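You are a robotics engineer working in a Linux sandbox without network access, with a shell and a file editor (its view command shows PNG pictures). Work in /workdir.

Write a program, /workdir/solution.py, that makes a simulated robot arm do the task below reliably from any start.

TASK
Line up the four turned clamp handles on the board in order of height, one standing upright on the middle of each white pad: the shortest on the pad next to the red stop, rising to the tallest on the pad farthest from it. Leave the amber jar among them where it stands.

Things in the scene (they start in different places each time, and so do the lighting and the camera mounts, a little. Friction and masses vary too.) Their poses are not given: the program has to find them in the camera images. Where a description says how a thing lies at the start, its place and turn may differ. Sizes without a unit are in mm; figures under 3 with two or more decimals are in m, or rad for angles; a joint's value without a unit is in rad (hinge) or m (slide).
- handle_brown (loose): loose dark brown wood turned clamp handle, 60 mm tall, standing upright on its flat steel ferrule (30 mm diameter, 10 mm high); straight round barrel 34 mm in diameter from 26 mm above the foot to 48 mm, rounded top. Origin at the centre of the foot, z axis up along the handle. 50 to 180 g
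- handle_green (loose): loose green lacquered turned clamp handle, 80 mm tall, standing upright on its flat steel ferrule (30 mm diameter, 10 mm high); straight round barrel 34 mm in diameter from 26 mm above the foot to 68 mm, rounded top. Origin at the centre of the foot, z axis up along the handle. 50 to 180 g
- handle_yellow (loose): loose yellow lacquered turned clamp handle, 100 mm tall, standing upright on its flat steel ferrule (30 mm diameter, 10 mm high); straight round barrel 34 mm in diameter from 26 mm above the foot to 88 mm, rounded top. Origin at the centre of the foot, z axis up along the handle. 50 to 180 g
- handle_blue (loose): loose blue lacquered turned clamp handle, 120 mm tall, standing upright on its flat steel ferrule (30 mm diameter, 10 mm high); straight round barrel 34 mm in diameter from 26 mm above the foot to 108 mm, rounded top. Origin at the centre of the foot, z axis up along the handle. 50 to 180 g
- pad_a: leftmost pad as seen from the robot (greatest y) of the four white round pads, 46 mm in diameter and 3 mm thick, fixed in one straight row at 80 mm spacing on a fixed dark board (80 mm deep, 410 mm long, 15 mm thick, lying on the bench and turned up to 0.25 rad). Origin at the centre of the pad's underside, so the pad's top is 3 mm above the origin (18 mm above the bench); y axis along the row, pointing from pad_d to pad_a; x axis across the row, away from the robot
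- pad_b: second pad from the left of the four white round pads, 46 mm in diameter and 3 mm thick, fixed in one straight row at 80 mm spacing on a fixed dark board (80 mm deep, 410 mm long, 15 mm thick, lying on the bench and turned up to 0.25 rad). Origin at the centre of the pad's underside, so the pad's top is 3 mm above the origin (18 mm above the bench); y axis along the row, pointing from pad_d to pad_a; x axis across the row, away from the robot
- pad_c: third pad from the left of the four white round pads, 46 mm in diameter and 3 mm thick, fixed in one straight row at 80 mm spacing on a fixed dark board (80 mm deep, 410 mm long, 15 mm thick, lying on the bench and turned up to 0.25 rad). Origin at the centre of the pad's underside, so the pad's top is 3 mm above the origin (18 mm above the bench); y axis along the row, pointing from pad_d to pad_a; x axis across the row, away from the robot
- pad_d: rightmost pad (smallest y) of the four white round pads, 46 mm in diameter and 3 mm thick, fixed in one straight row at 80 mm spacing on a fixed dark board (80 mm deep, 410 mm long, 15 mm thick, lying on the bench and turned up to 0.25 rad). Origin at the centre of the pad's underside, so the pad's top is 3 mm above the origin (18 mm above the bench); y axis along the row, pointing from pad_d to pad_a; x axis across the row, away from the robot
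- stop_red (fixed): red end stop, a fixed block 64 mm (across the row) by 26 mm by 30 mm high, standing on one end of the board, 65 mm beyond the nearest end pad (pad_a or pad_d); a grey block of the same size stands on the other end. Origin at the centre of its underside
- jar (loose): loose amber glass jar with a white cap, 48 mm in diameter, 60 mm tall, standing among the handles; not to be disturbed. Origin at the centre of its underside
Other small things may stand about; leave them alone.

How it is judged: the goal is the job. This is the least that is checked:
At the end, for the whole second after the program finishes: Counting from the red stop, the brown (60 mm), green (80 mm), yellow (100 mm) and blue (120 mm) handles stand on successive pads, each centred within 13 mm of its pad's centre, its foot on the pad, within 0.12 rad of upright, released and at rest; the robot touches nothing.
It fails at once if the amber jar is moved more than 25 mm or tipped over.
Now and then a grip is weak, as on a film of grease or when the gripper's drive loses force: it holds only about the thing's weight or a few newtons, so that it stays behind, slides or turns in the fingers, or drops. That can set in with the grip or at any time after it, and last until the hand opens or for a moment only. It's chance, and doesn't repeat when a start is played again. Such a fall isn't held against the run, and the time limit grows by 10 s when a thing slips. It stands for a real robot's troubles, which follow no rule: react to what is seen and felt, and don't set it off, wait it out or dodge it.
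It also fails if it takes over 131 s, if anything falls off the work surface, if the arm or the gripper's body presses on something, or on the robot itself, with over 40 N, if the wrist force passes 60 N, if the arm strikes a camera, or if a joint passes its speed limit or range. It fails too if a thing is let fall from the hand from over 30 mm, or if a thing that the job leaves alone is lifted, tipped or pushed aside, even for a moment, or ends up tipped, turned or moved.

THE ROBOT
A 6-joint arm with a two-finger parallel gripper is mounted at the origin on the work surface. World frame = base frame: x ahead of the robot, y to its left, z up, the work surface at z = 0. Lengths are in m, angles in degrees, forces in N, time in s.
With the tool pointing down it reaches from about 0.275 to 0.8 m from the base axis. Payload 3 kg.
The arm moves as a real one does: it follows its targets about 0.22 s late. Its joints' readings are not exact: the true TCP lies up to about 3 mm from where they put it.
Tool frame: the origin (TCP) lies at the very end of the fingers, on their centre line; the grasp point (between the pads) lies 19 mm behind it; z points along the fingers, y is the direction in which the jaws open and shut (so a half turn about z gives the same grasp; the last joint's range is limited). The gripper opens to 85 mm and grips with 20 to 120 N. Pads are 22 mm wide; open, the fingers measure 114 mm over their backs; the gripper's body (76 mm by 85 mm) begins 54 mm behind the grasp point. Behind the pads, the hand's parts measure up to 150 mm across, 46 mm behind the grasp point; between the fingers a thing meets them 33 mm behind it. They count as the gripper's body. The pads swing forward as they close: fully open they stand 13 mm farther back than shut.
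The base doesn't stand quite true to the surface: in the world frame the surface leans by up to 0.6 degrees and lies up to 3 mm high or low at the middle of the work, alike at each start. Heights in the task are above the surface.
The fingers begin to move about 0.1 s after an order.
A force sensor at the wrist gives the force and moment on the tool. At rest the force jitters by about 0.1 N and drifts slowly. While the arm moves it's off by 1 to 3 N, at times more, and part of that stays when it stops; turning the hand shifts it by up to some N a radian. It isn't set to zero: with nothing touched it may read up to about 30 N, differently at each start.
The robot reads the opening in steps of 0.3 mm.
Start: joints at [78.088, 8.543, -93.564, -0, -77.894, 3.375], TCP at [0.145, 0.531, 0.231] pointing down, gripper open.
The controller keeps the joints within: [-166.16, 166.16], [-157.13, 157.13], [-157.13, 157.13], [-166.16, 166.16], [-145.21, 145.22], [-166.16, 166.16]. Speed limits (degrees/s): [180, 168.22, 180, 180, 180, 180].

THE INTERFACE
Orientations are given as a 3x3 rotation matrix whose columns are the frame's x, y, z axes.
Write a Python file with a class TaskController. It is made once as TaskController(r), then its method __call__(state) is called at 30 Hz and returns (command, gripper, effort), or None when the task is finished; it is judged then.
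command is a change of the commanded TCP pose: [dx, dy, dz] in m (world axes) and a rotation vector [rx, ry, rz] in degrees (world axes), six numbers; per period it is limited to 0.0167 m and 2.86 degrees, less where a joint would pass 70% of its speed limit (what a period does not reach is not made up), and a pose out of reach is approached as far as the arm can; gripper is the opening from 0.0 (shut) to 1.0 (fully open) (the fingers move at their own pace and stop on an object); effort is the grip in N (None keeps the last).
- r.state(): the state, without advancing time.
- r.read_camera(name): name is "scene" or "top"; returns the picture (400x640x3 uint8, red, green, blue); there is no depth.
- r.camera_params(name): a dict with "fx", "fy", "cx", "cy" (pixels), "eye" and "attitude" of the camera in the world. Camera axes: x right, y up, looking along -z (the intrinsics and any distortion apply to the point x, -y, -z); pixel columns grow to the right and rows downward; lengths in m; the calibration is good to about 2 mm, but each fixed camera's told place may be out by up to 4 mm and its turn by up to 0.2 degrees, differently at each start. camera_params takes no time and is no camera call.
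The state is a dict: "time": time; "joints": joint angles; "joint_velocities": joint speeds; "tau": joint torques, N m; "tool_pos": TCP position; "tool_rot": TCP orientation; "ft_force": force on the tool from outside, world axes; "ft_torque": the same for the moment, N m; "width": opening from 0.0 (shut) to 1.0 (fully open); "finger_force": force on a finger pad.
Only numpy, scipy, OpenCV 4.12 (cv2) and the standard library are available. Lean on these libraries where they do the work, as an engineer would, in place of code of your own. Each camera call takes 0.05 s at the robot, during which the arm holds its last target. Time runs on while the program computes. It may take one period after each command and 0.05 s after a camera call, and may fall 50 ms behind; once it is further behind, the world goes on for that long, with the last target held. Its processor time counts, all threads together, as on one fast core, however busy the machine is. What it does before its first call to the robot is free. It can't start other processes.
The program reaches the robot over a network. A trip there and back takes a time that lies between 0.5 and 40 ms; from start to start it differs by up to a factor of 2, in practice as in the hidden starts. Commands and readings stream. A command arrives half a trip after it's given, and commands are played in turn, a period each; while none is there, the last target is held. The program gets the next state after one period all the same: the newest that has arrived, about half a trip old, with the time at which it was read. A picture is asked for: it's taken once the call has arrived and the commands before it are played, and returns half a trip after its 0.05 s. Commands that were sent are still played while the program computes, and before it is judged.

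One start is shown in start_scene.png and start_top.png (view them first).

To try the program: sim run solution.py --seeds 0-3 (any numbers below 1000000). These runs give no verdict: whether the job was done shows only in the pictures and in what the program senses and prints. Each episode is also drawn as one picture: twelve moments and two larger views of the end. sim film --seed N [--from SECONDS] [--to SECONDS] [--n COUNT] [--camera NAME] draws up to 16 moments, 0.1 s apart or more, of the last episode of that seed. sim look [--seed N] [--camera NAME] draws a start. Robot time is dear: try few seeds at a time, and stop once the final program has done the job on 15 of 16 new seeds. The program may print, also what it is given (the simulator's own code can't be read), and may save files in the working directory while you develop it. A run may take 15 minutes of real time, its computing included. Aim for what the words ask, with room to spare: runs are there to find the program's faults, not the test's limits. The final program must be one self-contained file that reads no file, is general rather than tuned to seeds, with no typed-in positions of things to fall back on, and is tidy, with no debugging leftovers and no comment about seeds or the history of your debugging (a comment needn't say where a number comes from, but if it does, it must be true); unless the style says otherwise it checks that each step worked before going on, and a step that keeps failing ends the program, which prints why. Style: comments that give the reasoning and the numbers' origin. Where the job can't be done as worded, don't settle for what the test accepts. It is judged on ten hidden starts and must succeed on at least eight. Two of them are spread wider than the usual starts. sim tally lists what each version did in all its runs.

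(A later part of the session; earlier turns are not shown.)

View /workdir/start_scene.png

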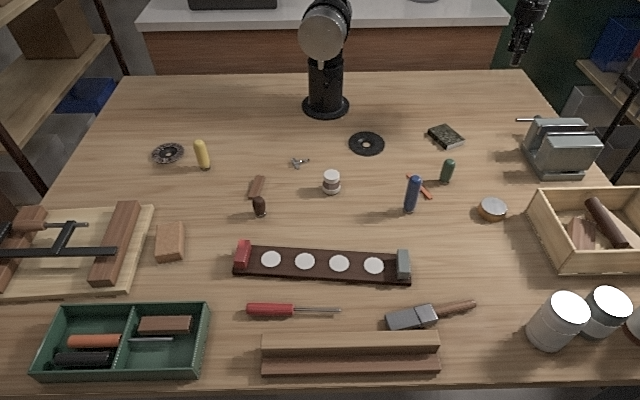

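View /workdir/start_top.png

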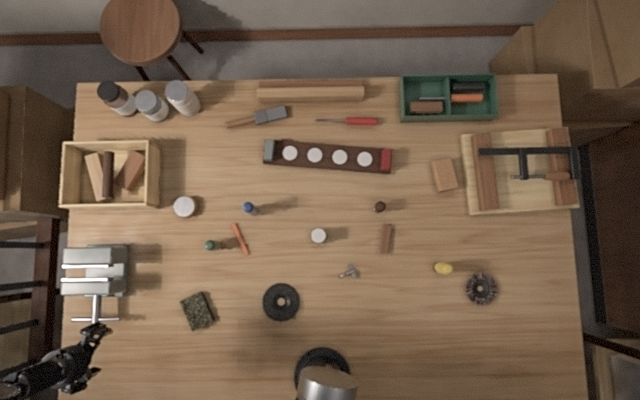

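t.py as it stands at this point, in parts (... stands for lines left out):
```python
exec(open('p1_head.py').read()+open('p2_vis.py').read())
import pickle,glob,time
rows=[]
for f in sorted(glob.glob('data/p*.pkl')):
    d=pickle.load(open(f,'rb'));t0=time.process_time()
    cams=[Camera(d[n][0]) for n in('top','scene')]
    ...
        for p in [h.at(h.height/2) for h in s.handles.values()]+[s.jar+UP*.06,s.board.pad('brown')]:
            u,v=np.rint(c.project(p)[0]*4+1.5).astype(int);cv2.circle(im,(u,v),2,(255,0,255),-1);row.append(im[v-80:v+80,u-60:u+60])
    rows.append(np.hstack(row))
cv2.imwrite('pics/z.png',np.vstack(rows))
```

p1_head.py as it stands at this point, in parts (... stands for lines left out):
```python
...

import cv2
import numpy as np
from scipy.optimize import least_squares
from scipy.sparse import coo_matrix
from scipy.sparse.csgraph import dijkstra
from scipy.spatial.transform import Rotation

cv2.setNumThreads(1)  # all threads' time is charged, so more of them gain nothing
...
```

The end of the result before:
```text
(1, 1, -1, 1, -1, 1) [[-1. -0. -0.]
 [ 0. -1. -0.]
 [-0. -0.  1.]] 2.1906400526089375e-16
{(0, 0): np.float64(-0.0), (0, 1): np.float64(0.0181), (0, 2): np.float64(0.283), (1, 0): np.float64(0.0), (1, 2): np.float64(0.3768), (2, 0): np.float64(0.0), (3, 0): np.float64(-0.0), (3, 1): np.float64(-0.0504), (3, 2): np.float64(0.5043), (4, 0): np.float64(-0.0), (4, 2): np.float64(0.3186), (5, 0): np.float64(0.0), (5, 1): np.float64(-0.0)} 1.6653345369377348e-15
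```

```bash
cd /workdir; python3 - <<'E'
s=open('p1_head.py').read()
s=s.replace("""from scipy.optimize import least_squares
from scipy.sparse import coo_matrix
from scipy.sparse.csgraph import dijkstra
""","")
s+='''def within_reach(points, margin=0.0):
    distance = np.linalg.norm(points[..., :2], axis=-1)
    return (distance > 0.275 - margin) & (distance < 0.8 + margin)


'''
open('p1_head.py','w').write(s)
s=open('p2_vis.py').read()
s=s[:s.index('class Scene:')]
s=s.replace("""        self.empty = None  # tone of the scene without the handles
""","""        self.empty = None    # tone of the scene without the handles
        self.visible = None  # 0 where another known thing may hide the one being looked for
""")
s=s.replace("""ramp(b - g, 0.20, 0.10) * ramp(r, -0.1, -0.3)""","""ramp(b - g, 0.20, 0.10) * ramp(g, -1.2, -0.9)
            suits *= ramp(r, -0.1, -0.3)""")
a=s.index('    def white_discs');b=s.index('    def colour_map')
s=s[:a]+'''    def discs(self, image, radius, z):
        """Plan of the image's mean on a disc at height z, less that on the 8 mm ring around it."""
        reach = round((radius + 0.008) / CELL)
        distance = CELL * np.hypot(*np.mgrid[-reach:reach + 1, -reach:reach + 1])
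        disc = ramp(distance, radius + CELL / 2, radius - CELL / 2)
        ring = (1 - disc) * (distance <= reach * CELL)
        return cv2.filter2D(self.plan(image, z), -1, disc / disc.sum() - ring / ring.sum())

    def blot(self, image, things):
        """Set the image to 0 where it shows these things, with a fifth of their radius to spare."""
        for thing in things:
            ends, scale = self.project(thing.at([0.008, thing.height - 0.8 * thing.radius]))
            cv2.line(image, *np.rint(ends).astype(int).tolist(), 0, round(2.4 * thing.radius * scale[1]))
        return image

'''+s[b:]
a=s.index('    def fill_score');b=s.index('def rim_stencil')
s=s[:a]+'''    def seen_mean(self, values, pixels):
        """Per pose, the mean of the values at visible pixels, and the share that is visible."""
        weights = sample(self.visible, pixels)
        return (values * weights).sum(axis=1) / (weights.sum(axis=1) + 1e-6), weights.mean(axis=1)

    def fill_score(self, colours, feet, axes, height):
        """Colour inside the outline less colour just outside it (1 at best), and its weight."""
        inner, outer = (self.around(feet, axes, height, stencil) for stencil in (INSIDE, OUTSIDE))
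        inside, share = self.seen_mean(sample(colours, inner), inner)
        return inside - self.seen_mean(sample(colours, outer), outer)[0], share

    def edge_score(self, feet, axes, height):
        """Contrast across the outline, from a pixel inside to a pixel outside, and its weight.

        The root keeps one strong edge from outvoting the rest of the outline.
        """
        inner, outer = (self.around(feet, axes, height, FINE_RIM * [1, k, k]) for k in (0.8, 1.15))
        step = sample(self.edges, inner) - sample(self.edges, outer)
        return self.seen_mean(np.sqrt(np.linalg.norm(step, axis=2)), outer)


def pooled(scores):
    """Mean of the cameras' (score, weight) pairs; less than one whole view counts for less."""
    values, weights = np.moveaxis(np.array(list(scores)), 1, 0)
    return (values * weights).sum(axis=0) / np.maximum(weights.sum(axis=0), 1)


'''+s[b:]
s=s.replace("""INSIDE = np.vstack([RIM * [1, 0.55, 0.55], [(0.25, 0, 0), (0.75, 0, 0)]])
""","""INSIDE = np.vstack([RIM * [1, 0.55, 0.55], [(0.25, 0, 0), (0.75, 0, 0)]])
OUTSIDE = RIM * [1, 1.5, 1.5]
""")
a=s.index('@dataclass\nclass Handle');b=s.index('def find_row')
s=s[:a]+'''@dataclass
class Thing:
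    """A handle or the jar."""
    name: str
    foot: np.ndarray
    axis: np.ndarray    # unit vector from the foot to the top
    score: float = 0.0  # how well the pictures bear this pose out

    @property
    def height(self):
        return HEIGHTS.get(self.name, JAR_HEIGHT)

    @property
    def radius(self):
        return RADIUS if self.name in HEIGHTS else JAR_RADIUS

    @property
    def upright(self):
        return self.axis[2] > 0.9

    def at(self, distance):
        return self.foot + np.multiply.outer(distance, self.axis)


'''+s[b:]
s=s.replace("""    discs = camera.white_discs(PAD_RADIUS, PAD_TOP)
""","""    discs = camera.discs(camera.tone[..., 2], PAD_RADIUS, PAD_TOP)  # white stands out most in blue
""")
s=s.replace('''    def floor(self, points):
        """Height of what a thing at these places would rest on: bench, or board and pads."""
        local = (points - self.centre) @ np.column_stack([self.across, self.row])
        return PAD_TOP * np.all(np.abs(local) < BOARD_HALF, axis=-1)
''','''    def floor(self, points, margin=0.0):
        """Height of what a thing at these places would rest on: bench, or board and pads."""
        local = (points - self.centre) @ np.column_stack([self.across, self.row])
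        return PAD_TOP * np.all(np.abs(local) < BOARD_HALF + margin, axis=-1)
''')
s+='''class Scene:
    """What the two cameras know: the board, the jar, the handles and the clutter."""

    # A handle's score is edge times fill.  True ones scored 0.4 to 1, clutter up to 0.3.
    SURE, POSSIBLE = 0.35, 0.2

    def __init__(self, top, front):
        self.top, self.front = self.cameras = top, front
        self.board = self.find_board()
        self.jar = self.find_jar()
        self.handles = {}
        for name in reversed(HEIGHTS):  # tall ones first, as they can hide the short ones
            handle = self.search(name, self.attend(name), moved=False)
            if handle is None:
                raise Failure(f"the {name} handle is not to be seen")
            self.handles[name] = handle
        for camera in self.cameras:
            camera.empty = camera.blot(camera.tone.copy(), self.handles.values())
        self.room = self.map_room()

    def others(self, name):
        return [self.jar] + [handle for handle in self.handles.values() if handle.name != name]

    def find_board(self):
        # The cameras' errors set their views of the row up to about 10 mm apart.  The mean
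        # is the better guess, and each camera is shifted to agree with it.
        seen = np.array([find_row(camera) for camera in self.cameras])
        if np.linalg.norm(seen[0, :2] - seen[1, :2]) > 0.03:
            raise Failure("the cameras disagree on where the board is")
        x, y, turn = seen.mean(axis=0)
        for camera, pose in zip(self.cameras, seen):
            camera.eye[:2] += (x, y) - pose[:2]
        centre, row = np.array([x, y, 0]), heading(turn + np.pi / 2)
        stops = centre + UP * STOP_TOP + np.outer([-1, 1], row * STOP_OFFSET)
        strips = stops[:, None] + np.outer(np.linspace(-0.02, 0.02, 9), np.cross(row, UP))
        tone = np.mean([sample(camera.tone, camera.project(strips)[0]) for camera in self.cameras], axis=(0, 2))
        redness = tone[:, 0] - tone[:, 1]
        if abs(redness[0] - redness[1]) < 0.25:
            raise Failure("cannot tell the red stop from the grey one")
        return Board(centre, row if redness[0] > redness[1] else -row)

    def find_jar(self):
        """The jar's cap is the one white disc off the board that both cameras see 60 mm up."""
        discs = []
        for camera in self.cameras:
            r, _, b = cv2.split(camera.tone)
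            white = ramp(b - r, 0.1, 0.3) * ramp(b, -0.1, 0.15)
            discs.append(camera.discs(white, JAR_RADIUS - 0.001, JAR_HEIGHT))
        # The top view counts double: from the front a handle may hide part of the cap.
        both = (2 * discs[0] + discs[1]) / 3
        cells = np.argwhere(both > 0.4)
        places = np.column_stack([plan_xy(cells), np.zeros(len(cells))])
        scores = both[tuple(cells.T)] * (self.board.floor(places) == 0) * within_reach(places)
        if not scores.any():
            raise Failure("the jar is not to be seen")
        return Thing("jar", places[scores.argmax()], UP, scores.max())

    def map_room(self):
        """Plan of the distance to the nearest thing that is not bare bench, the handles aside."""
        r, g, b = cv2.split(self.top.plan(cv2.blur(self.top.empty, (3, 3)), 0.005))
        # Grain and soft shadows stay within these limits; a hard shadow passes for a thing.
        bare = (np.abs(r - g) < 0.06) & (np.abs(b - g) < 0.09) & (g > -0.45) & (g < 0.25)
        bare = cv2.medianBlur(bare.astype(np.uint8), 5)
        return CELL * cv2.distanceTransform(bare, cv2.DIST_L2, 5)

    def room_at(self, points):
        cells = np.clip(plan_cell(points[..., :2]), 0, np.array(PLAN_SHAPE) - 1)
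        return self.room[cells[..., 0], cells[..., 1]]

    def attend(self, name):
        """Make ready to look for one handle: mask the other things, and map its colour."""
        for camera in self.cameras:
            camera.visible = camera.blot(np.ones(camera.tone.shape[:2], np.float32), self.others(name))
        return [camera.colour_map(name) for camera in self.cameras]

    def fill(self, colours, feet, axes, height):
        return pooled(camera.fill_score(c, feet, axes, height) for camera, c in zip(self.cameras, colours))

    def rest_poses(self, name, poses, lying):
        """Feet and axes of a handle at rest, from rows of (x, y, direction) of its middle."""
        middle = poses * [1, 1, 0]
        middle[:, 2] = self.board.floor(middle)
        if not lying:
            return middle, np.tile(UP, (len(poses), 1))
        axes = heading(poses[:, 2])
        return middle + UP * RADIUS - axes * HEIGHTS[name] / 2, axes

    def fit(self, name, colours, pose, lying):
        """Slide an outline from a rough pose onto the pictures' edges, and score the result."""
        height, steps = HEIGHTS[name], np.linspace(-1, 1, 7)
        for span in (0.0075, 0.002):
            turns = steps * span / height * 3 if lying else [0]
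            poses = pose + lattice(steps * span, steps * span, turns)
            feet, axes = self.rest_poses(name, poses, lying)
            edge = pooled(camera.edge_score(feet, axes, height) for camera in self.cameras)
            fill = self.fill(colours, feet, axes, height)
            best = (edge + 0.3 * fill).argmax()  # the fill tells the outline from a shadow's edge
            pose = poses[best]
        return Thing(name, feet[best], axes[best], edge[best] * fill[best])

    def search(self, name, colours, moved):
        """Look for a handle all over the bench; one that has been moved may also be lying."""
        height, found = HEIGHTS[name], []
        for lying in (False, True) if moved else (False,):
            # Only places with the right colour in the top view are worth trying, one every 4 mm.
            plan = self.top.plan(colours[0], RADIUS if lying else height - RADIUS)
            places = plan_xy(2 * np.argwhere(cv2.blur(plan, (9, 9))[::2, ::2] > 0.3))
            places = np.column_stack([places, np.zeros(len(places))])
            places = places[within_reach(places, 0.05) & (moved | (self.board.floor(places) == 0))]
            turns = np.arange(0, 2 * np.pi, np.pi / 8) if lying else [0]
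            poses = (places[:, None] + np.outer(turns, UP)).reshape(-1, 3)
            if not len(poses):
                continue
            fill = np.concatenate([self.fill(colours, *self.rest_poses(name, part, lying), height)
                                   for part in np.array_split(poses, 1 + len(poses) // 20000)])
            for _ in range(3):
                pose = poses[fill.argmax()]
                found.append(self.fit(name, colours, pose, lying))
                fill[np.linalg.norm(poses[:, :2] - pose[:2], axis=1) < 0.02] = -1
        self.found = found
        best = max(found, key=lambda handle: handle.score, default=None)
        return best if best and best.score > self.POSSIBLE else None

    def update(self):
        """Find the handles in the latest pictures; return the names of those not found."""
        lost = []
        for name, expected in list(self.handles.items()):
            seen = self.fit(name, self.attend(name), expected.foot * [1, 1, 0], lying=False)
            if expected.upright and seen.score > self.SURE and np.linalg.norm(seen.foot - expected.foot) < 0.008:
                self.handles[name] = seen
            else:
                lost.append(self.handles.pop(name))
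        missing = []
        for expected in lost:
            seen = self.search(expected.name, self.attend(expected.name), moved=True)
            self.handles[expected.name] = seen or expected
            if seen is None:
                missing.append(expected.name)
        return missing


'''
open('p2_vis.py','w').write(s)
E
cat > p3_plan.py <<'E'
# -------------------------------------------------------------------------- planning

# A pose of the hand is (x, y, z, yaw, tilt): pointing down with its x axis at `yaw`, then
# tipped about the jaws' axis so that it leans toward that heading.  The jaws stay level.
# Yaw is never wrapped, so that it tells where the last joint stands.

# Where the arm waits during a look: drawn in and swung left, clear of both cameras' views.
PARK = np.array([0.15, 0.32, 0.22, 1.1, 0.0])
TRAVEL_HEIGHT = 0.18  # empty fingers clear the tallest handle on its pad (138 mm) by 40 mm
GRASP_BACK = 0.019    # from the fingers' end to the grasp point
GRASP_DEPTH = 0.022   # from a handle's top to the grasp point; the palm is 33 mm behind that
PAD_HALF_WIDTH = 0.011
SLIDE = 0.028         # how far a handle can slide down before its barrel leaves the fingers


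def rotations(poses):
    turn = Rotation.from_euler("ZY", poses[..., 3:].reshape(-1, 2)).as_matrix()
    return (turn * [1, -1, -1]).reshape(poses.shape[:-1] + (3, 3))


def raised(pose, height):
    return np.array([pose[0], pose[1], max(pose[2], height), pose[3], pose[4]])


def swing(start, end, count=24):
    """A path that goes round the base, as the arm does, and so never cuts in close to it."""
    polar = [[np.hypot(*pose[:2]), np.arctan2(pose[1], pose[0]), *pose[2:]] for pose in (start, end)]
    path = np.linspace(*polar, count)
    path[:, :2] = path[:, :1] * heading(path[:, 1])[:, :2]
    return path


def reachable(poses):
    """Whether the arm takes these poses well inside its joints' ranges.

    The links' sizes and the joints' senses were fitted to logged joint angles and TCP poses.
    """
    shoulder, upper, fore, tool, shoulder_side, wrist_side = 0.283, 0.3768, 0.5043, 0.3186, 0.0181, 0.0504
    rot = rotations(poses)
    pointing = rot[..., 2]
    wrist = poses[..., :3] - tool * pointing
    wrist_axis = unit(np.cross(UP, wrist))
    for _ in range(3):  # the wrist's sideways offset depends on the solution, but only weakly
        x, y, z = np.moveaxis(wrist + wrist_side * wrist_axis - UP * shoulder, -1, 0)
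        out = np.hypot(x, y)
        turn = np.arctan2(y, x) - np.arctan2(shoulder_side, out)
        elbow = np.arccos(np.clip((out**2 + z**2 - upper**2 - fore**2) / (2 * upper * fore), -1, 1))
        pitch = np.arctan2(out, z) - np.arctan2(fore * np.sin(elbow), upper + fore * np.cos(elbow)) + elbow
        forearm = heading(turn) * np.sin(pitch)[..., None] + UP * np.cos(pitch)[..., None]
        wrist_axis = unit(np.cross(forearm, pointing))
    bend = np.arccos(np.clip(np.sum(forearm * pointing, axis=-1), -1, 1))
    roll = np.arccos(np.clip(np.sum(wrist_axis * heading(turn + np.pi / 2), axis=-1), -1, 1))
    spin = np.arctan2(-np.sum(wrist_axis * rot[..., 0], axis=-1), -np.sum(wrist_axis * rot[..., 1], axis=-1))
    spin += 2 * np.pi * np.round((turn - poses[..., 3] - spin) / (2 * np.pi))
    elbow, bend, roll, spin = np.degrees([elbow, bend, roll, spin])
    # The lower limits keep off the singular poses: a straight elbow and a straight wrist.
    return ((elbow > 20) & (elbow < 148) & (bend > 20) & (bend < 138) & (roll < 110)
            & (np.abs(spin) < 155) & (out > 0.25))


def hand_boxes(opening):
    """The hand as boxes in the tool frame: rows of (half x, half y, least z, greatest z).

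    They are the fingers, their flaring links, the knuckles, the body and the wrist.  The
    links' thickness and the wrist's size are estimates from the pictures.
    """
    backs = opening / 2 + 0.015
    return np.array([[PAD_HALF_WIDTH, backs, -0.038, 0.0],
                     [0.018, (backs + 0.075) / 2, -0.052, -0.036],
                     [0.020, 0.075, -0.100, -0.052],
                     [0.043, 0.043, -0.240, -0.073],
                     [0.060, 0.110, -0.380, -0.240]])


def spheres_of(thing):
    """Rows of (x, y, z, radius) that cover a thing; 2 mm more radius fills in the gaps."""
    along = np.linspace(0.010, thing.height - 0.013, round(thing.height / 0.016))
    return np.column_stack([thing.at(along), np.full(len(along), thing.radius + 0.002)])


def shortfall(gap, wanted):
    """A cost that is 0 where the gap is as wide as wanted and 1 where it has closed."""
    return np.maximum(1 - gap / wanted, 0) ** 2


@dataclass
class Plan:
    handle: Thing
    opening: float
    grasp: np.ndarray  # pose in which the fingers close
    carry: np.ndarray  # poses from above the grasp to above the put
    put: np.ndarray    # pose in which the handle should touch down
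    result: Thing      # the handle as it should then be
    gap: float         # the least clearance on the way


class Planner:
    """Chooses how to grasp one handle, where to put it and which way to carry it."""

    LEAST_GAP, GOOD_GAP = 0.003, 0.020  # the good one is twice the worst error of position

    def __init__(self, scene, handle):
        self.scene, self.board, self.handle = scene, scene.board, handle
        stops = lattice([-0.02, 0, 0.02], [-STOP_OFFSET, STOP_OFFSET], [STOP_TOP - 0.013])
        stops = self.board.centre + stops @ [self.board.across, self.board.row, UP]
        self.obstacles = np.vstack([np.column_stack([stops, np.full(len(stops), 0.018)])]
                                   + [spheres_of(thing) for thing in scene.others(handle.name)])

    def hand_gap(self, poses, opening):
        """Least distance from the hand to the jar, the other handles and the stops."""
        x, y, z = np.moveaxis((self.obstacles[:, :3] - poses[..., None, :3]) @ rotations(poses), -1, 0)
        gaps = [np.sqrt(np.maximum(np.abs(x) - half_x, 0) ** 2 + np.maximum(np.abs(y) - half_y, 0) ** 2
                        + (z - np.clip(z, low, high)) ** 2)
                for half_x, half_y, low, high in hand_boxes(opening)]
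        return np.min(gaps - self.obstacles[:, 3], axis=(0, -1))

    def load_gap(self, points):
        """Least distance from a handle, given as points on its axis, to the same things."""
        distance = np.linalg.norm(points[..., None, :] - self.obstacles[:, :3], axis=-1)
        return np.min(distance - self.obstacles[:, 3], axis=(-1, -2)) - RADIUS

    def rate(self, poses, opening):
        """Cost (infinite if unusable) and clearance of poses in which the hand is low down."""
        corners = np.vstack([lattice([-x, x], [-y, -0.75 * y, 0.75 * y, y], [low, high])
                             for x, y, low, high in hand_boxes(opening)])
        corners = poses[:, None, :3] + corners @ rotations(poses).transpose(0, 2, 1)
        above_floor = np.min(corners[..., 2] - self.board.floor(corners, margin=0.003), axis=1)
        # The clutter's height is not known, so low parts of the hand just keep away from it.
        low = ramp(corners[..., 2], 0.045, 0.015) * (self.board.floor(corners, margin=0.02) == 0)
        clutter = np.max(low * shortfall(self.scene.room_at(corners), 0.012), axis=1)
        gap = self.hand_gap(poses, opening)
        usable = (gap > self.LEAST_GAP) & (above_floor > 0.001) & reachable(poses)
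        return np.where(usable, 2 * shortfall(gap, self.GOOD_GAP) + clutter, np.inf), gap

    def grasps(self, tilts):
        """Usable grasps as (cost, pose, opening, gap), best first."""
        handle, options = self.handle, []
        if handle.upright:
            yaws = np.arctan2(handle.foot[1], handle.foot[0]) + np.radians(np.arange(-130, 131, 10))
            tcp = handle.at(handle.height - GRASP_DEPTH - GRASP_BACK)
            poses = np.column_stack([np.tile(tcp, (len(yaws), 1)), yaws, np.zeros(len(yaws))])
            # Jaws across the row need no turn on the way, and take up the cameras' larger error.
            bias = 0.1 * (heading(yaws) @ self.board.across) ** 2 + 0.01 * np.abs(yaws - PARK[3])
        else:
            # Leaning toward the handle's top, the hand leans about as far the other way once the
            # handle is upright.  The pads' lowest corners stay 4 mm above the floor.
            poses, direction = [], np.arctan2(handle.axis[1], handle.axis[0])
            for tilt, half_turns in lattice(np.radians(tilts), range(-2, 3)):
                drop = RADIUS - 0.004 - PAD_HALF_WIDTH * np.sin(tilt)
                from_top = min(handle.height / 2 - 0.007, 0.040) + drop * np.tan(tilt)
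                poses.append([*(handle.at(handle.height - from_top) - UP * drop),
                              direction + half_turns * np.pi, tilt * (-1) ** half_turns])
            poses = np.array(poses)
            bias = np.abs(np.abs(poses[:, 4]) - np.radians(tilts[0])) + 0.02 * np.abs(poses[:, 3] - PARK[3])
        # The wider opening forgives 16 mm of error, the narrower one fits tight places.
        for opening, penalty in (0.066, 0.0), (0.052, 0.3):
            cost, gap = self.rate(poses, opening)
            options += [(c + penalty, pose, opening, g) for c, pose, g in zip(cost + bias, poses, gap) if c < np.inf]
        return sorted(options, key=lambda option: option[0])

    def free_spots(self):
        """Up to four places of bare bench with room around them, in the middle of the arm's reach."""
        spots = lattice(np.arange(0.36, 0.66, 0.02), np.arange(-0.34, 0.35, 0.02), [0.0])
        room = np.minimum(self.scene.room_at(spots), self.load_gap(spots[:, None] + UP * RADIUS) + RADIUS)
        cost = 2 * shortfall(room, 0.09) + np.linalg.norm(spots - self.handle.foot, axis=1)
        cost[(room < 0.04) | (self.board.floor(spots, margin=0.04) > 0)] = np.inf
        chosen = []
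        while len(chosen) < 4 and cost.min() < np.inf:
            chosen.append(spots[cost.argmin()])
            cost[np.linalg.norm(spots - chosen[-1], axis=1) < 0.08] = np.inf
        return chosen

    def carry(self, grasp, put, foot_in_hand, axis_in_hand):
        """The best of many curved, level paths of the handle's foot: (poses, gap) or None.

        Low paths that go around things are preferred: should the grip fail, the handle then
        falls a short way and onto nothing.  The lowest clears the pads even after a full slide.
        """
        (start, start_axis), (end, end_axis) = (
            (pose[:3] + rotations(pose) @ foot_in_hand, rotations(pose) @ axis_in_hand) for pose in (grasp, put))
        t = np.linspace(0, 1, 21)[:, None]
        options = lattice([0.5, 0.1, 0.9], np.arange(-0.24, 0.25, 0.06), [0.055, 0.105, 0.185])
        share, bulge, height = options.T[:, :, None, None]
        pull = start + share * (end - start) + bulge * unit(np.cross(UP, end - start))
        feet = (1 - t) ** 2 * start + 2 * t * (1 - t) * pull + t ** 2 * end
        angles = np.linspace(grasp[3:], put[3:], len(t))
        rot = rotations(np.column_stack([np.zeros((len(t), 3)), angles]))
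        axes = rot @ axis_in_hand
        feet[..., 2] = height[..., 0] + RADIUS * np.linalg.norm(axes[:, :2], axis=1)
        paths = np.concatenate([feet - rot @ foot_in_hand, np.tile(angles, (len(options), 1, 1))], axis=-1)
        along = np.linspace(RADIUS - SLIDE, self.handle.height - RADIUS, 6)[:, None]
        gaps = np.minimum(self.hand_gap(paths, 2 * RADIUS), self.load_gap(feet[:, :, None] + along * axes[:, None]))
        length = np.linalg.norm(np.diff(feet, axis=1), axis=-1).sum(axis=1)
        cost = length + 4 * options[:, 2] + 3 * shortfall(gaps, 2 * self.GOOD_GAP).mean(axis=1)
        # Tall things of unknown height stand at the bench's sides: don't swing out toward them.
        inside = np.abs(feet[..., 1]) < max(abs(start[1]), abs(end[1]), 0.3) + 0.01
        usable = (gaps > self.LEAST_GAP) & inside & reachable(paths)
        cost[~usable.all(axis=1)] = np.inf
        best = cost.argmin()
        return (paths[best], gaps[best].min()) if cost[best] < np.inf else None

    def move_to(self, spot, grasp, opening, gap):
        """The plan that takes the handle with this grasp and stands it on `spot`, or None."""
        handle, rot = self.handle, rotations(grasp)
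        foot_in_hand, axis_in_hand = (handle.foot - grasp[:3]) @ rot, handle.axis @ rot
        tilt = grasp[4] - np.sign(grasp[4]) * np.pi / 2
        turns = np.radians(np.arange(-180, 181, 10))
        puts = np.column_stack([np.zeros((len(turns), 3)), grasp[3] + turns, np.full(len(turns), tilt)])
        puts[:, :3] = spot - rotations(puts) @ foot_in_hand
        if self.load_gap(spot + np.outer([RADIUS, handle.height - RADIUS], UP)) < self.LEAST_GAP:
            return None
        cost, gaps = self.rate(puts, RELEASE_OPENING)
        cost += 0.05 * np.abs(turns)
        for i in np.argsort(cost)[:3]:
            if cost[i] == np.inf or not reachable(swing(raised(puts[i], TRAVEL_HEIGHT), PARK)).all():
                continue
            carry = self.carry(grasp, puts[i], foot_in_hand, axis_in_hand)
            if carry:
                return Plan(handle, opening, grasp, carry[0], puts[i], Thing(handle.name, spot, UP),
                            min(gap, gaps[i], carry[1]))
        return None

    def plan(self):
        """Straight to its pad if that can be done; a fallen handle may be stood up elsewhere."""
        grasps = [grasp for grasp in self.grasps(tilts=[45, 30])
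                  if reachable(swing(PARK, raised(grasp[1], TRAVEL_HEIGHT))).all()][:3]
        spots = [self.board.pad(self.handle.name)] + ([] if self.handle.upright else self.free_spots())
        for spot in spots:
            for _, grasp, opening, gap in grasps:
                plan = self.move_to(spot, grasp, opening, gap)
                if plan:
                    return plan
        return None


RELEASE_OPENING = 0.056


E
cat > p4_ctl.py <<'E'
# ---------------------------------------------------------------------------- moving

PERIOD = 1 / 30
FULL_OPENING = 0.085
GRIP = 60.0        # N; over 30 times the heaviest handle's weight
TURN_SPEED = 1.3   # rad/s; the controller allows 1.5
BUMP_FORCE = 12.0  # N; well over the sensor's errors in motion, well under the 40 N limit
TOUCH_FORCE = 4.0  # N; over the 3 N that the sensor may be off by in slow motion


class Mishap(Exception):
    """A step went wrong in a way that another try may put right."""


class Arm:
    """Motions and grips.  Each is a generator that yields one command per period."""

    def __init__(self, state):
        self.state = state
        x_axis = state["tool_rot"][:, 0]
        self.pose = np.array([*state["tool_pos"], np.arctan2(x_axis[1], x_axis[0]), 0.0])
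        self.opening = FULL_OPENING
        self.holding = False
        self.usual_force = np.array(state["ft_force"])
        self.offset = np.zeros(3)  # where the cameras see the hand, less where the joints put it

    def sense(self, state):
        # The sensor's zero shifts as the hand turns, so it is tracked over about half a second.
        self.state = state
        self.usual_force += (state["ft_force"] - self.usual_force) * PERIOD / 0.5

    @property
    def width(self):
        return self.state["width"] * FULL_OPENING

    def step(self, pose):
        turn = Rotation.from_matrix(rotations(pose) @ rotations(self.pose).T).as_rotvec(degrees=True)
        shift = pose[:3] - self.pose[:3]
        self.pose = pose
        yield np.concatenate([shift, turn])
        if self.holding and self.width < 2 * RADIUS - 0.010:
            self.holding = False
            raise Mishap("it slipped out of the fingers")

    def wait(self, seconds):
        for _ in range(round(seconds / PERIOD)):
            yield from self.step(self.pose)

    def follow(self, path, speed, ease=0.4):
        """Run along the poses of a path, taking `ease` seconds to speed up and to slow down."""
        path = np.vstack([self.pose, path])
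        legs = np.diff(path, axis=0)
        times = np.maximum(np.linalg.norm(legs[:, :3], axis=1) / speed, np.linalg.norm(legs[:, 3:], axis=1) / TURN_SPEED)
        times = np.concatenate([[0], np.cumsum(times)])
        pace = np.convolve(np.ones(int(times[-1] / PERIOD) + 1), np.hanning(round(ease / PERIOD) + 2)[1:-1])
        for time in times[-1] * np.cumsum(pace) / pace.sum():
            yield from self.step(np.array([np.interp(time, times, column) for column in path.T]))
            if np.linalg.norm(self.state["ft_force"] - self.usual_force) > BUMP_FORCE and legs[-1, 2] <= 1e-3:
                yield from self.stop()
                raise Mishap("the hand bumped into something")

    def stop(self):
        """Call the target, which runs ahead of the arm, back to where the arm is."""
        error = self.state["tool_pos"] + self.offset - self.pose[:3]
        count = int(np.linalg.norm(error) / 0.015) + 1
        for _ in range(count):
            yield from self.step(self.pose + np.append(error / count, [0, 0]))

    def settle(self):
        """Wait for the arm to catch up, then make up whatever the controller has left out."""
        for _ in range(10):
            yield from self.wait(0.3)
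            for _ in range(30):
                if np.abs(self.state["joint_velocities"]).max() < 1.0:
                    break
                yield from self.wait(PERIOD)
            shift = self.pose[:3] - self.offset - self.state["tool_pos"]
            turn = Rotation.from_matrix(rotations(self.pose) @ self.state["tool_rot"].T).as_rotvec(degrees=True)
            if np.linalg.norm(shift) < 0.0025 and np.linalg.norm(turn) < 0.7:
                return
            for _ in range(8):
                yield np.concatenate([shift, turn]) / 8
        raise Failure("the arm does not reach the pose it is sent to")

    def lower(self, height, speed):
        """Go straight down to `height`; stop and return True if something is touched on the way."""
        free = self.usual_force[2]
        lag = round(0.25 / PERIOD)  # the arm is still on its way for this long after the last command
        count = int(max(self.pose[2] - height, 0) / (speed * PERIOD)) + 1
        for z in np.append(np.linspace(self.pose[2], height, count + 1)[1:], np.full(lag, height)):
            yield from self.step(np.array([*self.pose[:2], z, *self.pose[3:]]))
            if self.state["ft_force"][2] - free > TOUCH_FORCE:
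                yield from self.stop()
                return True
        return False

    def rise(self, height, speed=0.3):
        yield from self.follow(raised(self.pose, height), speed)

    def release(self, opening):
        self.holding, self.opening = False, opening
        for _ in range(45):
            yield from self.wait(PERIOD)
            if self.width > opening - 0.003:
                return
        raise Failure("the fingers do not open")

    def grip(self, opening):
        """Close on a handle.  A grip that comes out weak is let go and taken anew."""
        for _ in range(3):
            self.opening = 0.0
            yield from self.wait(0.7)  # 0.1 s to start, 0.25 s to close, the rest to settle
            if abs(self.width - 2 * RADIUS) > 0.005:
                yield from self.release(opening)
                raise Mishap("the fingers did not close on its barrel")
            if self.state["finger_force"] > GRIP / 2:
                self.holding = True
                return
            print("the grip is weak: taking it anew")
            yield from self.release(opening)
        raise Mishap("the grip stays weak")


# --------------------------------------------------------------------------- the job

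class TaskController:
    CENTRED = 0.006  # under half the 13 mm allowed, which leaves room for the cameras' error
    TRIES = 6        # per handle; more would not fit in the time

    def __init__(self, r):
        self.robot = r
        self.cameras = {name: Camera(r.camera_params(name)) for name in ("top", "scene")}
        self.arm = Arm(r.state())
        self.scene = None
        self.offset_variance = np.eye(2) * 0.004 ** 2  # the cameras' and joints' errors together
        self.steps = self.run()

    def __call__(self, state):
        self.arm.sense(state)
        try:
            return next(self.steps), self.arm.opening / FULL_OPENING, GRIP
        except StopIteration:
            print("done: the four handles stand on their pads in order")
        except Failure as failure:
            print(f"giving up: {failure}")
        return None

    def run(self):
        yield from self.park()
        self.scene = Scene(*self.take_pictures())
        tries = dict.fromkeys(HEIGHTS, 0)
        while pending := [handle for handle in self.scene.handles.values() if not self.is_right(handle)]:
            plan = self.choose(pending)
            name = plan.handle.name
            tries[name] += 1
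            if tries[name] > self.TRIES:
                raise Failure(f"the {name} handle is still not right after {self.TRIES} tries")
            try:
                yield from self.pick(plan)
                yield from self.place(plan)
                self.scene.handles[name], smooth = plan.result, True
            except Mishap as mishap:
                print(f"{name} handle: {mishap}")
                smooth = False
            yield from self.park()
            yield from self.look()
            seen = self.scene.handles[name]
            print(f"{self.arm.state['time']:.0f} s: the {name} handle is {'standing' if seen.upright else 'lying'} "
                  f"{1000 * self.distance_to_pad(seen):.1f} mm from its pad's centre")
            if smooth:
                yield from self.learn_offset(plan, seen)

    def distance_to_pad(self, handle):
        return np.linalg.norm((handle.foot - self.scene.board.pad(handle.name))[:2])

    def is_right(self, handle):
        return handle.upright and self.distance_to_pad(handle) < self.CENTRED

    def choose(self, pending):
        """The first plan with good clearance, or else the roomiest.

        Fallen handles come first, as they may lie in the way.  Then tall ones, which leaves
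        room for the hand to go down to the short ones.
        """
        plans = []
        for handle in sorted(pending, key=lambda h: (h.upright, -h.height)):
            plan = Planner(self.scene, handle).plan()
            if plan and plan.gap > Planner.GOOD_GAP / 2:
                return plan
            plans += [plan] if plan else []
        if not plans:
            raise Failure("no safe way to move " + " or ".join(f"the {h.name} handle" for h in pending))
        return max(plans, key=lambda plan: plan.gap)

    def take_pictures(self):
        for name, camera in self.cameras.items():
            camera.take([self.robot.read_camera(name) for _ in range(2)])  # two, against noise
        return self.cameras.values()

    def look(self):
        """Find all the handles, and wait for any that is still rolling."""
        before = {}
        for _ in range(12):
            self.take_pictures()
            missing = self.scene.update()
            now = {name: handle.at(handle.height / 2) for name, handle in self.scene.handles.items() if not handle.upright}
            if not missing and all(np.linalg.norm(now[name] - before.get(name, np.inf)) < 0.002 for name in now):
                return
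            before = now
            yield from self.arm.wait(0.4)
        raise Failure(f"the {missing[0]} handle is not to be seen" if missing else "a handle keeps rolling")

    def park(self):
        yield from self.arm.rise(TRAVEL_HEIGHT)
        self.arm.opening = RELEASE_OPENING
        yield from self.arm.follow(swing(self.arm.pose, PARK), 0.45)

    def pick(self, plan):
        arm = self.arm
        arm.opening = plan.opening
        yield from arm.follow(swing(arm.pose, raised(plan.grasp, TRAVEL_HEIGHT)), 0.45)
        # Stop with the fingers 10 mm over the handle, so that they go down past it on line.
        over = plan.handle.at(plan.handle.height)[2] + (0.010 if plan.handle.upright else 0.010 + 1.5 * RADIUS)
        yield from arm.follow(np.array([*plan.grasp[:2], over, *plan.grasp[3:]]), 0.25)
        yield from arm.settle()
        if (yield from arm.lower(plan.grasp[2], 0.06 if plan.handle.upright else 0.03)):
            # Only on a lying handle may the fingers meet the floor; they lengthen as they close.
            if plan.handle.upright or arm.pose[2] > plan.grasp[2] + 0.006:
                raise Mishap("the fingers met something on the way down")
            yield from arm.rise(arm.pose[2] + 0.005, 0.05)
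        yield from arm.grip(plan.opening)

    def place(self, plan):
        arm = self.arm
        yield from arm.rise(plan.carry[0, 2], 0.12)
        yield from arm.follow(plan.carry, 0.2, ease=0.6)
        # The handle may have slid down in the fingers, so the whole last stretch is felt for.
        if arm.pose[2] > plan.put[2] + SLIDE + 0.012:
            yield from arm.follow(plan.put + np.append(UP * (SLIDE + 0.009), [0, 0]), 0.15)
        yield from arm.settle()
        # With a weak grip the handle is pushed up in the fingers and no touch is felt.  8 mm
        # past the due height it is down all the same: the bench's lean accounts for 5 at most.
        yield from arm.lower(plan.put[2] - 0.008, 0.022)
        yield from arm.wait(0.15)
        yield from arm.release(RELEASE_OPENING)

    def learn_offset(self, plan, seen):
        """Use where a handle landed to refine the offset between cameras and arm (Kalman update).

        Along the jaws' axis the grip centres the handle, so the offset shows in full.  Across
        it the handle sits off centre in the fingers by the same offset, which hides it.
        """
        miss = (seen.foot - plan.result.foot)[:2]
        if not (plan.handle.upright and seen.upright) or np.linalg.norm(miss) > 0.015:
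            return
        shows = np.eye(2) - np.outer(heading(plan.put[3])[:2], heading(plan.grasp[3])[:2])
        variance = self.offset_variance
        gain = variance @ shows.T @ np.linalg.inv(shows @ variance @ shows.T + np.eye(2) * 0.002 ** 2)
        self.offset_variance = variance - gain @ shows @ variance + np.eye(2) * 0.001 ** 2
        self.arm.offset[:2] += gain @ miss
        self.arm.pose = self.arm.pose + np.append(gain @ miss, [0, 0, 0])
        yield from ()
E
cat > dev_tail.py <<'E'


import pickle, time
_Base = TaskController
class TaskController(_Base):
    def __init__(s, r):
        s.log=[];s.pics=[];s.plans=[];super().__init__(r)
    def take_pictures(s):
        ims={n:[s.robot.read_camera(n) for _ in range(2)] for n in s.cameras}
        s.pics.append((s.arm.state['time'],ims,None if s.scene is None else {n:(h.foot,h.axis) for n,h in s.scene.handles.items()}))
        for n,c in s.cameras.items(): c.take(ims[n])
        return s.cameras.values()
    def choose(s,p):
        pl=super().choose(p)
        print('  t%.1f'%s.arm.state['time'],{n:round(float(h.score),2) for n,h in s.scene.handles.items()},'plan',pl.handle.name,pl.handle.foot.round(3),pl.handle.axis.round(2),'gap %.0f'%(pl.gap*1e3),pl.opening,np.degrees(pl.grasp[3:]).round(),np.degrees(pl.put[3:]).round(),'lift %.0f'%(1e3*(pl.carry[0,2]-pl.grasp[2])),'to',pl.result.foot.round(3),'off',(s.arm.offset[:2]*1e3).round(1))
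        return pl
    def __call__(s, st):
        s.log.append((st,s.arm.pose.copy(),s.arm.holding,s.arm.opening))
        try: c=super().__call__(st)
        except Exception:
            import traceback;traceback.print_exc();c=None
        if c is None or st['time']>128 and len(s.log)%90==0:
            par={n:s.robot.camera_params(n) for n in s.cameras}
            f='data/r%05d.pkl'%(abs(par['top']['eye'][0])*1e7%1e5);print(f)
            pickle.dump((s.log,s.pics,par),open(f,'wb'))
        return c
E
cat > b.sh <<'E'
cat p1_head.py p2_vis.py p3_plan.py p4_ctl.py > solution.py; cat solution.py dev_tail.py > dev.py
E
sh b.sh
cat > t.py <<'E'
from solution import *
import pickle,glob,time
np.set_printoptions(suppress=True,linewidth=200,precision=3)
# kinematics check
rows=[]
for f in sorted(glob.glob('data/p*.pkl')):
    d=pickle.load(open(f,'rb'));t0=time.process_time()
    cams=[Camera(d[n][0]) for n in('top','scene')]
    for c,n in zip(cams,('top','scene')): c.take(d[n][1][:2])
    s=Scene(*cams);t1=time.process_time()-t0
    print('t %.2f'%t1,s.jar.foot,round(s.jar.score,2))
    im=s.top.plan(d['top'][1][0][...,::-1].copy(),0.005);im[s.room==0]=im[s.room==0]//2+np.uint8([100,0,0])
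    for c in cams:c.empty=None
    for n in list(s.handles):
        h=s.search(n,s.attend(n),False);o=[x.score for x in s.found if np.linalg.norm(x.foot-h.foot)>.015]
        t0=time.process_time();pl=Planner(s,h).plan()
        print('   ',n,h.foot,round(h.score,2),np.round(o,2),'t %.2f'%(time.process_time()-t0),pl and ('gap %.0f'%(pl.gap*1e3),pl.opening,np.degrees(pl.grasp[3]).round(),np.degrees(pl.put[3]).round(),'lift %.0f'%(1e3*(pl.carry[0,2]-pl.grasp[2]))))
        if pl:
            cv2.polylines(im,[plan_cell(pl.carry[:,:2])[:,::-1].astype(np.int32)],False,(0,0,255))
            for p in (pl.grasp,pl.put):
                y=rotations(p)[:2,1]*.045;cv2.line(im,plan_cell(p[:2]-y)[::-1].tolist(),plan_cell(p[:2]+y)[::-1].tolist(),(0,255,0))
            s.handles[n]=pl.result
    rows.append(im[50:330,70:580])
cv2.imwrite('pics/z.png',np.vstack([np.hstack(rows[i:i+3]) for i in range(0,12,3)]))
E
python3 t.py
```

View /workdir/pics/z.png

```text
t 0.75 [ 0.424 -0.002  0.   ] 0.78
    blue [ 0.353 -0.277  0.   ] 0.74 [0.17] t 1.49 ('gap 31', 0.066, np.float64(72.0), np.float64(72.0), 'lift 55')
    yellow [ 0.417 -0.172  0.   ] 0.54 [0.08] t 0.12 ('gap 26', 0.066, np.float64(78.0), np.float64(78.0), 'lift 55')
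    green [0.318 0.329 0.   ] 0.49 [0.24 0.13] t 0.44 ('gap 9', 0.066, np.float64(76.0), np.float64(76.0), 'lift 55')
    brown [0.398 0.191 0.   ] 0.91 [0.18 0.2 ] t 0.13 ('gap 20', 0.066, np.float64(76.0), np.float64(76.0), 'lift 55')
t 0.68 [0.472 0.034 0.   ] 0.8
    blue [0.498 0.148 0.   ] 0.67 [0.19 0.16] t 0.08 ('gap 31', 0.066, np.float64(77.0), np.float64(77.0), 'lift 55')
    yellow [ 0.4   -0.381  0.   ] 0.47 [0.1] t 0.11 ('gap 16', 0.066, np.float64(76.0), np.float64(76.0), 'lift 55')
    green [ 0.504 -0.101  0.   ] 0.57 [0.14] t 0.13 ('gap 26', 0.066, np.float64(79.0), np.float64(79.0), 'lift 55')
    brown [0.429 0.335 0.   ] 0.68 [0.22 0.17] t 0.12 ('gap 25', 0.066, np.float64(78.0), np.float64(78.0), 'lift 55')
t 1.67 [0.41  0.002 0.   ] 0.74
    blue [0.464 0.364 0.   ] 0.64 [0.23 0.25] t 0.12 ('gap 27', 0.066, np.float64(88.0), np.float64(88.0), 'lift 105')
    yellow [0.516 0.07  0.   ] 0.54 [0.07] t 0.12 ('gap 25', 0.066, np.float64(88.0), np.float64(88.0), 'lift 185')
    green [ 0.508 -0.009  0.   ] 0.69 [0.19] t 0.12 ('gap 20', 0.066, np.float64(89.0), np.float64(89.0), 'lift 55')
    brown [ 0.38  -0.299  0.   ] 0.8 [0.24 0.21] t 0.10 ('gap 26', 0.066, np.float64(92.0), np.float64(92.0), 'lift 55')
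t 1.38 [ 0.458 -0.022  0.   ] 0.79
    blue [0.459 0.102 0.   ] 0.8 [0.27 0.21] t 0.09 ('gap 31', 0.066, np.float64(73.0), np.float64(73.0), 'lift 55')
    yellow [ 0.35  -0.266  0.   ] 0.42 [0.1] t 0.13 ('gap 25', 0.066, np.float64(73.0), np.float64(73.0), 'lift 55')
    green [0.413 0.393 0.   ] 0.55 [0.08 0.17] t 0.13 ('gap 25', 0.066, np.float64(74.0), np.float64(74.0), 'lift 105')
    brown [ 0.469 -0.153  0.   ] 0.76 [0.23 0.22] t 0.14 ('gap 25', 0.066, np.float64(72.0), np.float64(72.0), 'lift 55')
t 0.82 [ 0.42  -0.024  0.   ] 0.73
    blue [ 0.498 -0.185  0.   ] 0.78 [0.24 0.2 ] t 0.12 ('gap 31', 0.066, np.float64(100.0), np.float64(100.0), 'lift 55')
    yellow [ 0.484 -0.358  0.   ] 0.47 [0.08] t 0.12 ('gap 25', 0.066, np.float64(94.0), np.float64(94.0), 'lift 55')
    green [0.394 0.16  0.   ] 0.67 [0.35 0.16] t 0.11 ('gap 23', 0.066, np.float64(102.0), np.float64(102.0), 'lift 105')
    brown [0.331 0.359 0.   ] 0.65 [0.29 0.21] t 0.11 ('gap 16', 0.066, np.float64(97.0), np.float64(97.0), 'lift 105')
t 0.73 [ 0.4  -0.02  0.  ] 0.74
    blue [0.401 0.386 0.   ] 0.73 [0.25 0.23] t 0.09 ('gap 31', 0.066, np.float64(84.0), np.float64(84.0), 'lift 55')
    yellow [ 0.437 -0.156  0.   ] 0.53 [] t 0.14 ('gap 26', 0.066, np.float64(80.0), np.float64(80.0), 'lift 105')
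    green [ 0.391 -0.236  0.   ] 0.72 [0.11] t 0.13 ('gap 20', 0.066, np.float64(79.0), np.float64(79.0), 'lift 105')
    brown [0.458 0.057 0.   ] 1.04 [0.29 0.3 ] t 0.14 ('gap 25', 0.066, np.float64(77.0), np.float64(77.0), 'lift 55')
t 0.61 [0.422 0.018 0.   ] 0.69
    blue [0.527 0.032 0.   ] 0.57 [0.1] t 0.09 ('gap 31', 0.066, np.float64(83.0), np.float64(83.0), 'lift 55')
    yellow [ 0.518 -0.399  0.   ] 0.55 [0.13] t 0.11 ('gap 25', 0.066, np.float64(82.0), np.float64(82.0), 'lift 55')
    green [ 0.429 -0.15   0.   ] 0.66 [0.18 0.2 ] t 0.11 ('gap 25', 0.066, np.float64(81.0), np.float64(81.0), 'lift 55')
    brown [0.363 0.376 0.   ] 0.77 [0.24 0.28] t 0.11 ('gap 26', 0.066, np.float64(86.0), np.float64(86.0), 'lift 55')
t 0.68 [ 0.486 -0.01   0.   ] 0.79
    blue [ 0.365 -0.269  0.   ] 0.75 [0.13] t 0.13 ('gap 31', 0.066, np.float64(84.0), np.float64(84.0), 'lift 55')
    yellow [0.437 0.206 0.   ] 0.48 [0.09] t 0.13 ('gap 25', 0.066, np.float64(75.0), np.float64(75.0), 'lift 105')
    green [ 0.463 -0.078  0.   ] 0.63 [0.15 0.11] t 0.13 ('gap 26', 0.066, np.float64(80.0), np.float64(80.0), 'lift 55')
    brown [0.481 0.119 0.   ] 0.89 [0.17 0.18] t 0.13 ('gap 26', 0.066, np.float64(84.0), np.float64(84.0), 'lift 105')
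t 0.63 [ 0.454 -0.04   0.   ] 0.74
    blue [ 0.409 -0.307  0.   ] 0.69 [0.18 0.17] t 0.10 ('gap 27', 0.066, np.float64(93.0), np.float64(93.0), 'lift 105')
    yellow [ 0.498 -0.163  0.   ] 0.53 [] t 0.08 ('gap 25', 0.066, np.float64(92.0), np.float64(92.0), 'lift 105')
    green [0.387 0.324 0.   ] 0.48 [0.15 0.16] t 0.11 ('gap 26', 0.066, np.float64(100.0), np.float64(100.0), 'lift 55')
    brown [0.455 0.062 0.   ] 1.04 [0.23 0.23] t 0.11 ('gap 22', 0.066, np.float64(118.0), np.float64(118.0), 'lift 55')
t 0.64 [ 0.41  -0.004  0.   ] 0.79
    blue [ 0.308 -0.353  0.   ] 0.81 [0.23 0.19] t 0.09 ('gap 23', 0.066, np.float64(81.0), np.float64(81.0), 'lift 55')
    yellow [ 0.509 -0.122  0.   ] 0.51 [0.13] t 0.10 ('gap 26', 0.066, np.float64(97.0), np.float64(97.0), 'lift 55')
    green [0.354 0.376 0.   ] 0.59 [0.23] t 0.09 ('gap 26', 0.066, np.float64(97.0), np.float64(97.0), 'lift 55')
    brown [0.494 0.044 0.   ] 1.03 [0.3  0.19] t 0.08 ('gap 21', 0.066, np.float64(75.0), np.float64(75.0), 'lift 55')
t 0.65 [0.406 0.024 0.   ] 0.8
    blue [ 0.455 -0.186  0.   ] 0.65 [0.14 0.12] t 0.10 ('gap 19', 0.066, np.float64(-62.0), np.float64(-62.0), 'lift 55')
    yellow [ 0.511 -0.213  0.   ] 0.5 [0.03] t 0.10 ('gap 26', 0.066, np.float64(77.0), np.float64(77.0), 'lift 55')
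    green [0.486 0.016 0.   ] 0.55 [0.22 0.08] t 0.12 ('gap 18', 0.066, np.float64(42.0), np.float64(62.0), 'lift 55')
    brown [0.403 0.328 0.   ] 0.74 [0.25 0.19] t 0.10 ('gap 10', 0.066, np.float64(79.0), np.float64(79.0), 'lift 55')
t 0.76 [ 0.408 -0.128  0.   ] 0.77
    blue [ 0.395 -0.397  0.   ] 0.75 [0.23] t 0.12 ('gap 24', 0.066, np.float64(75.0), np.float64(75.0), 'lift 55')
    yellow [0.434 0.066 0.   ] 0.57 [0.11] t 0.12 ('gap 26', 0.066, np.float64(79.0), np.float64(79.0), 'lift 55')
    green [0.296 0.3   0.   ] 0.61 [0.12 0.19] t 0.12 ('gap 26', 0.066, np.float64(75.0), np.float64(75.0), 'lift 55')
    brown [ 0.432 -0.063  0.   ] 0.69 [0.27] t 0.12 ('gap 22', 0.066, np.float64(72.0), np.float64(72.0), 'lift 55')
```

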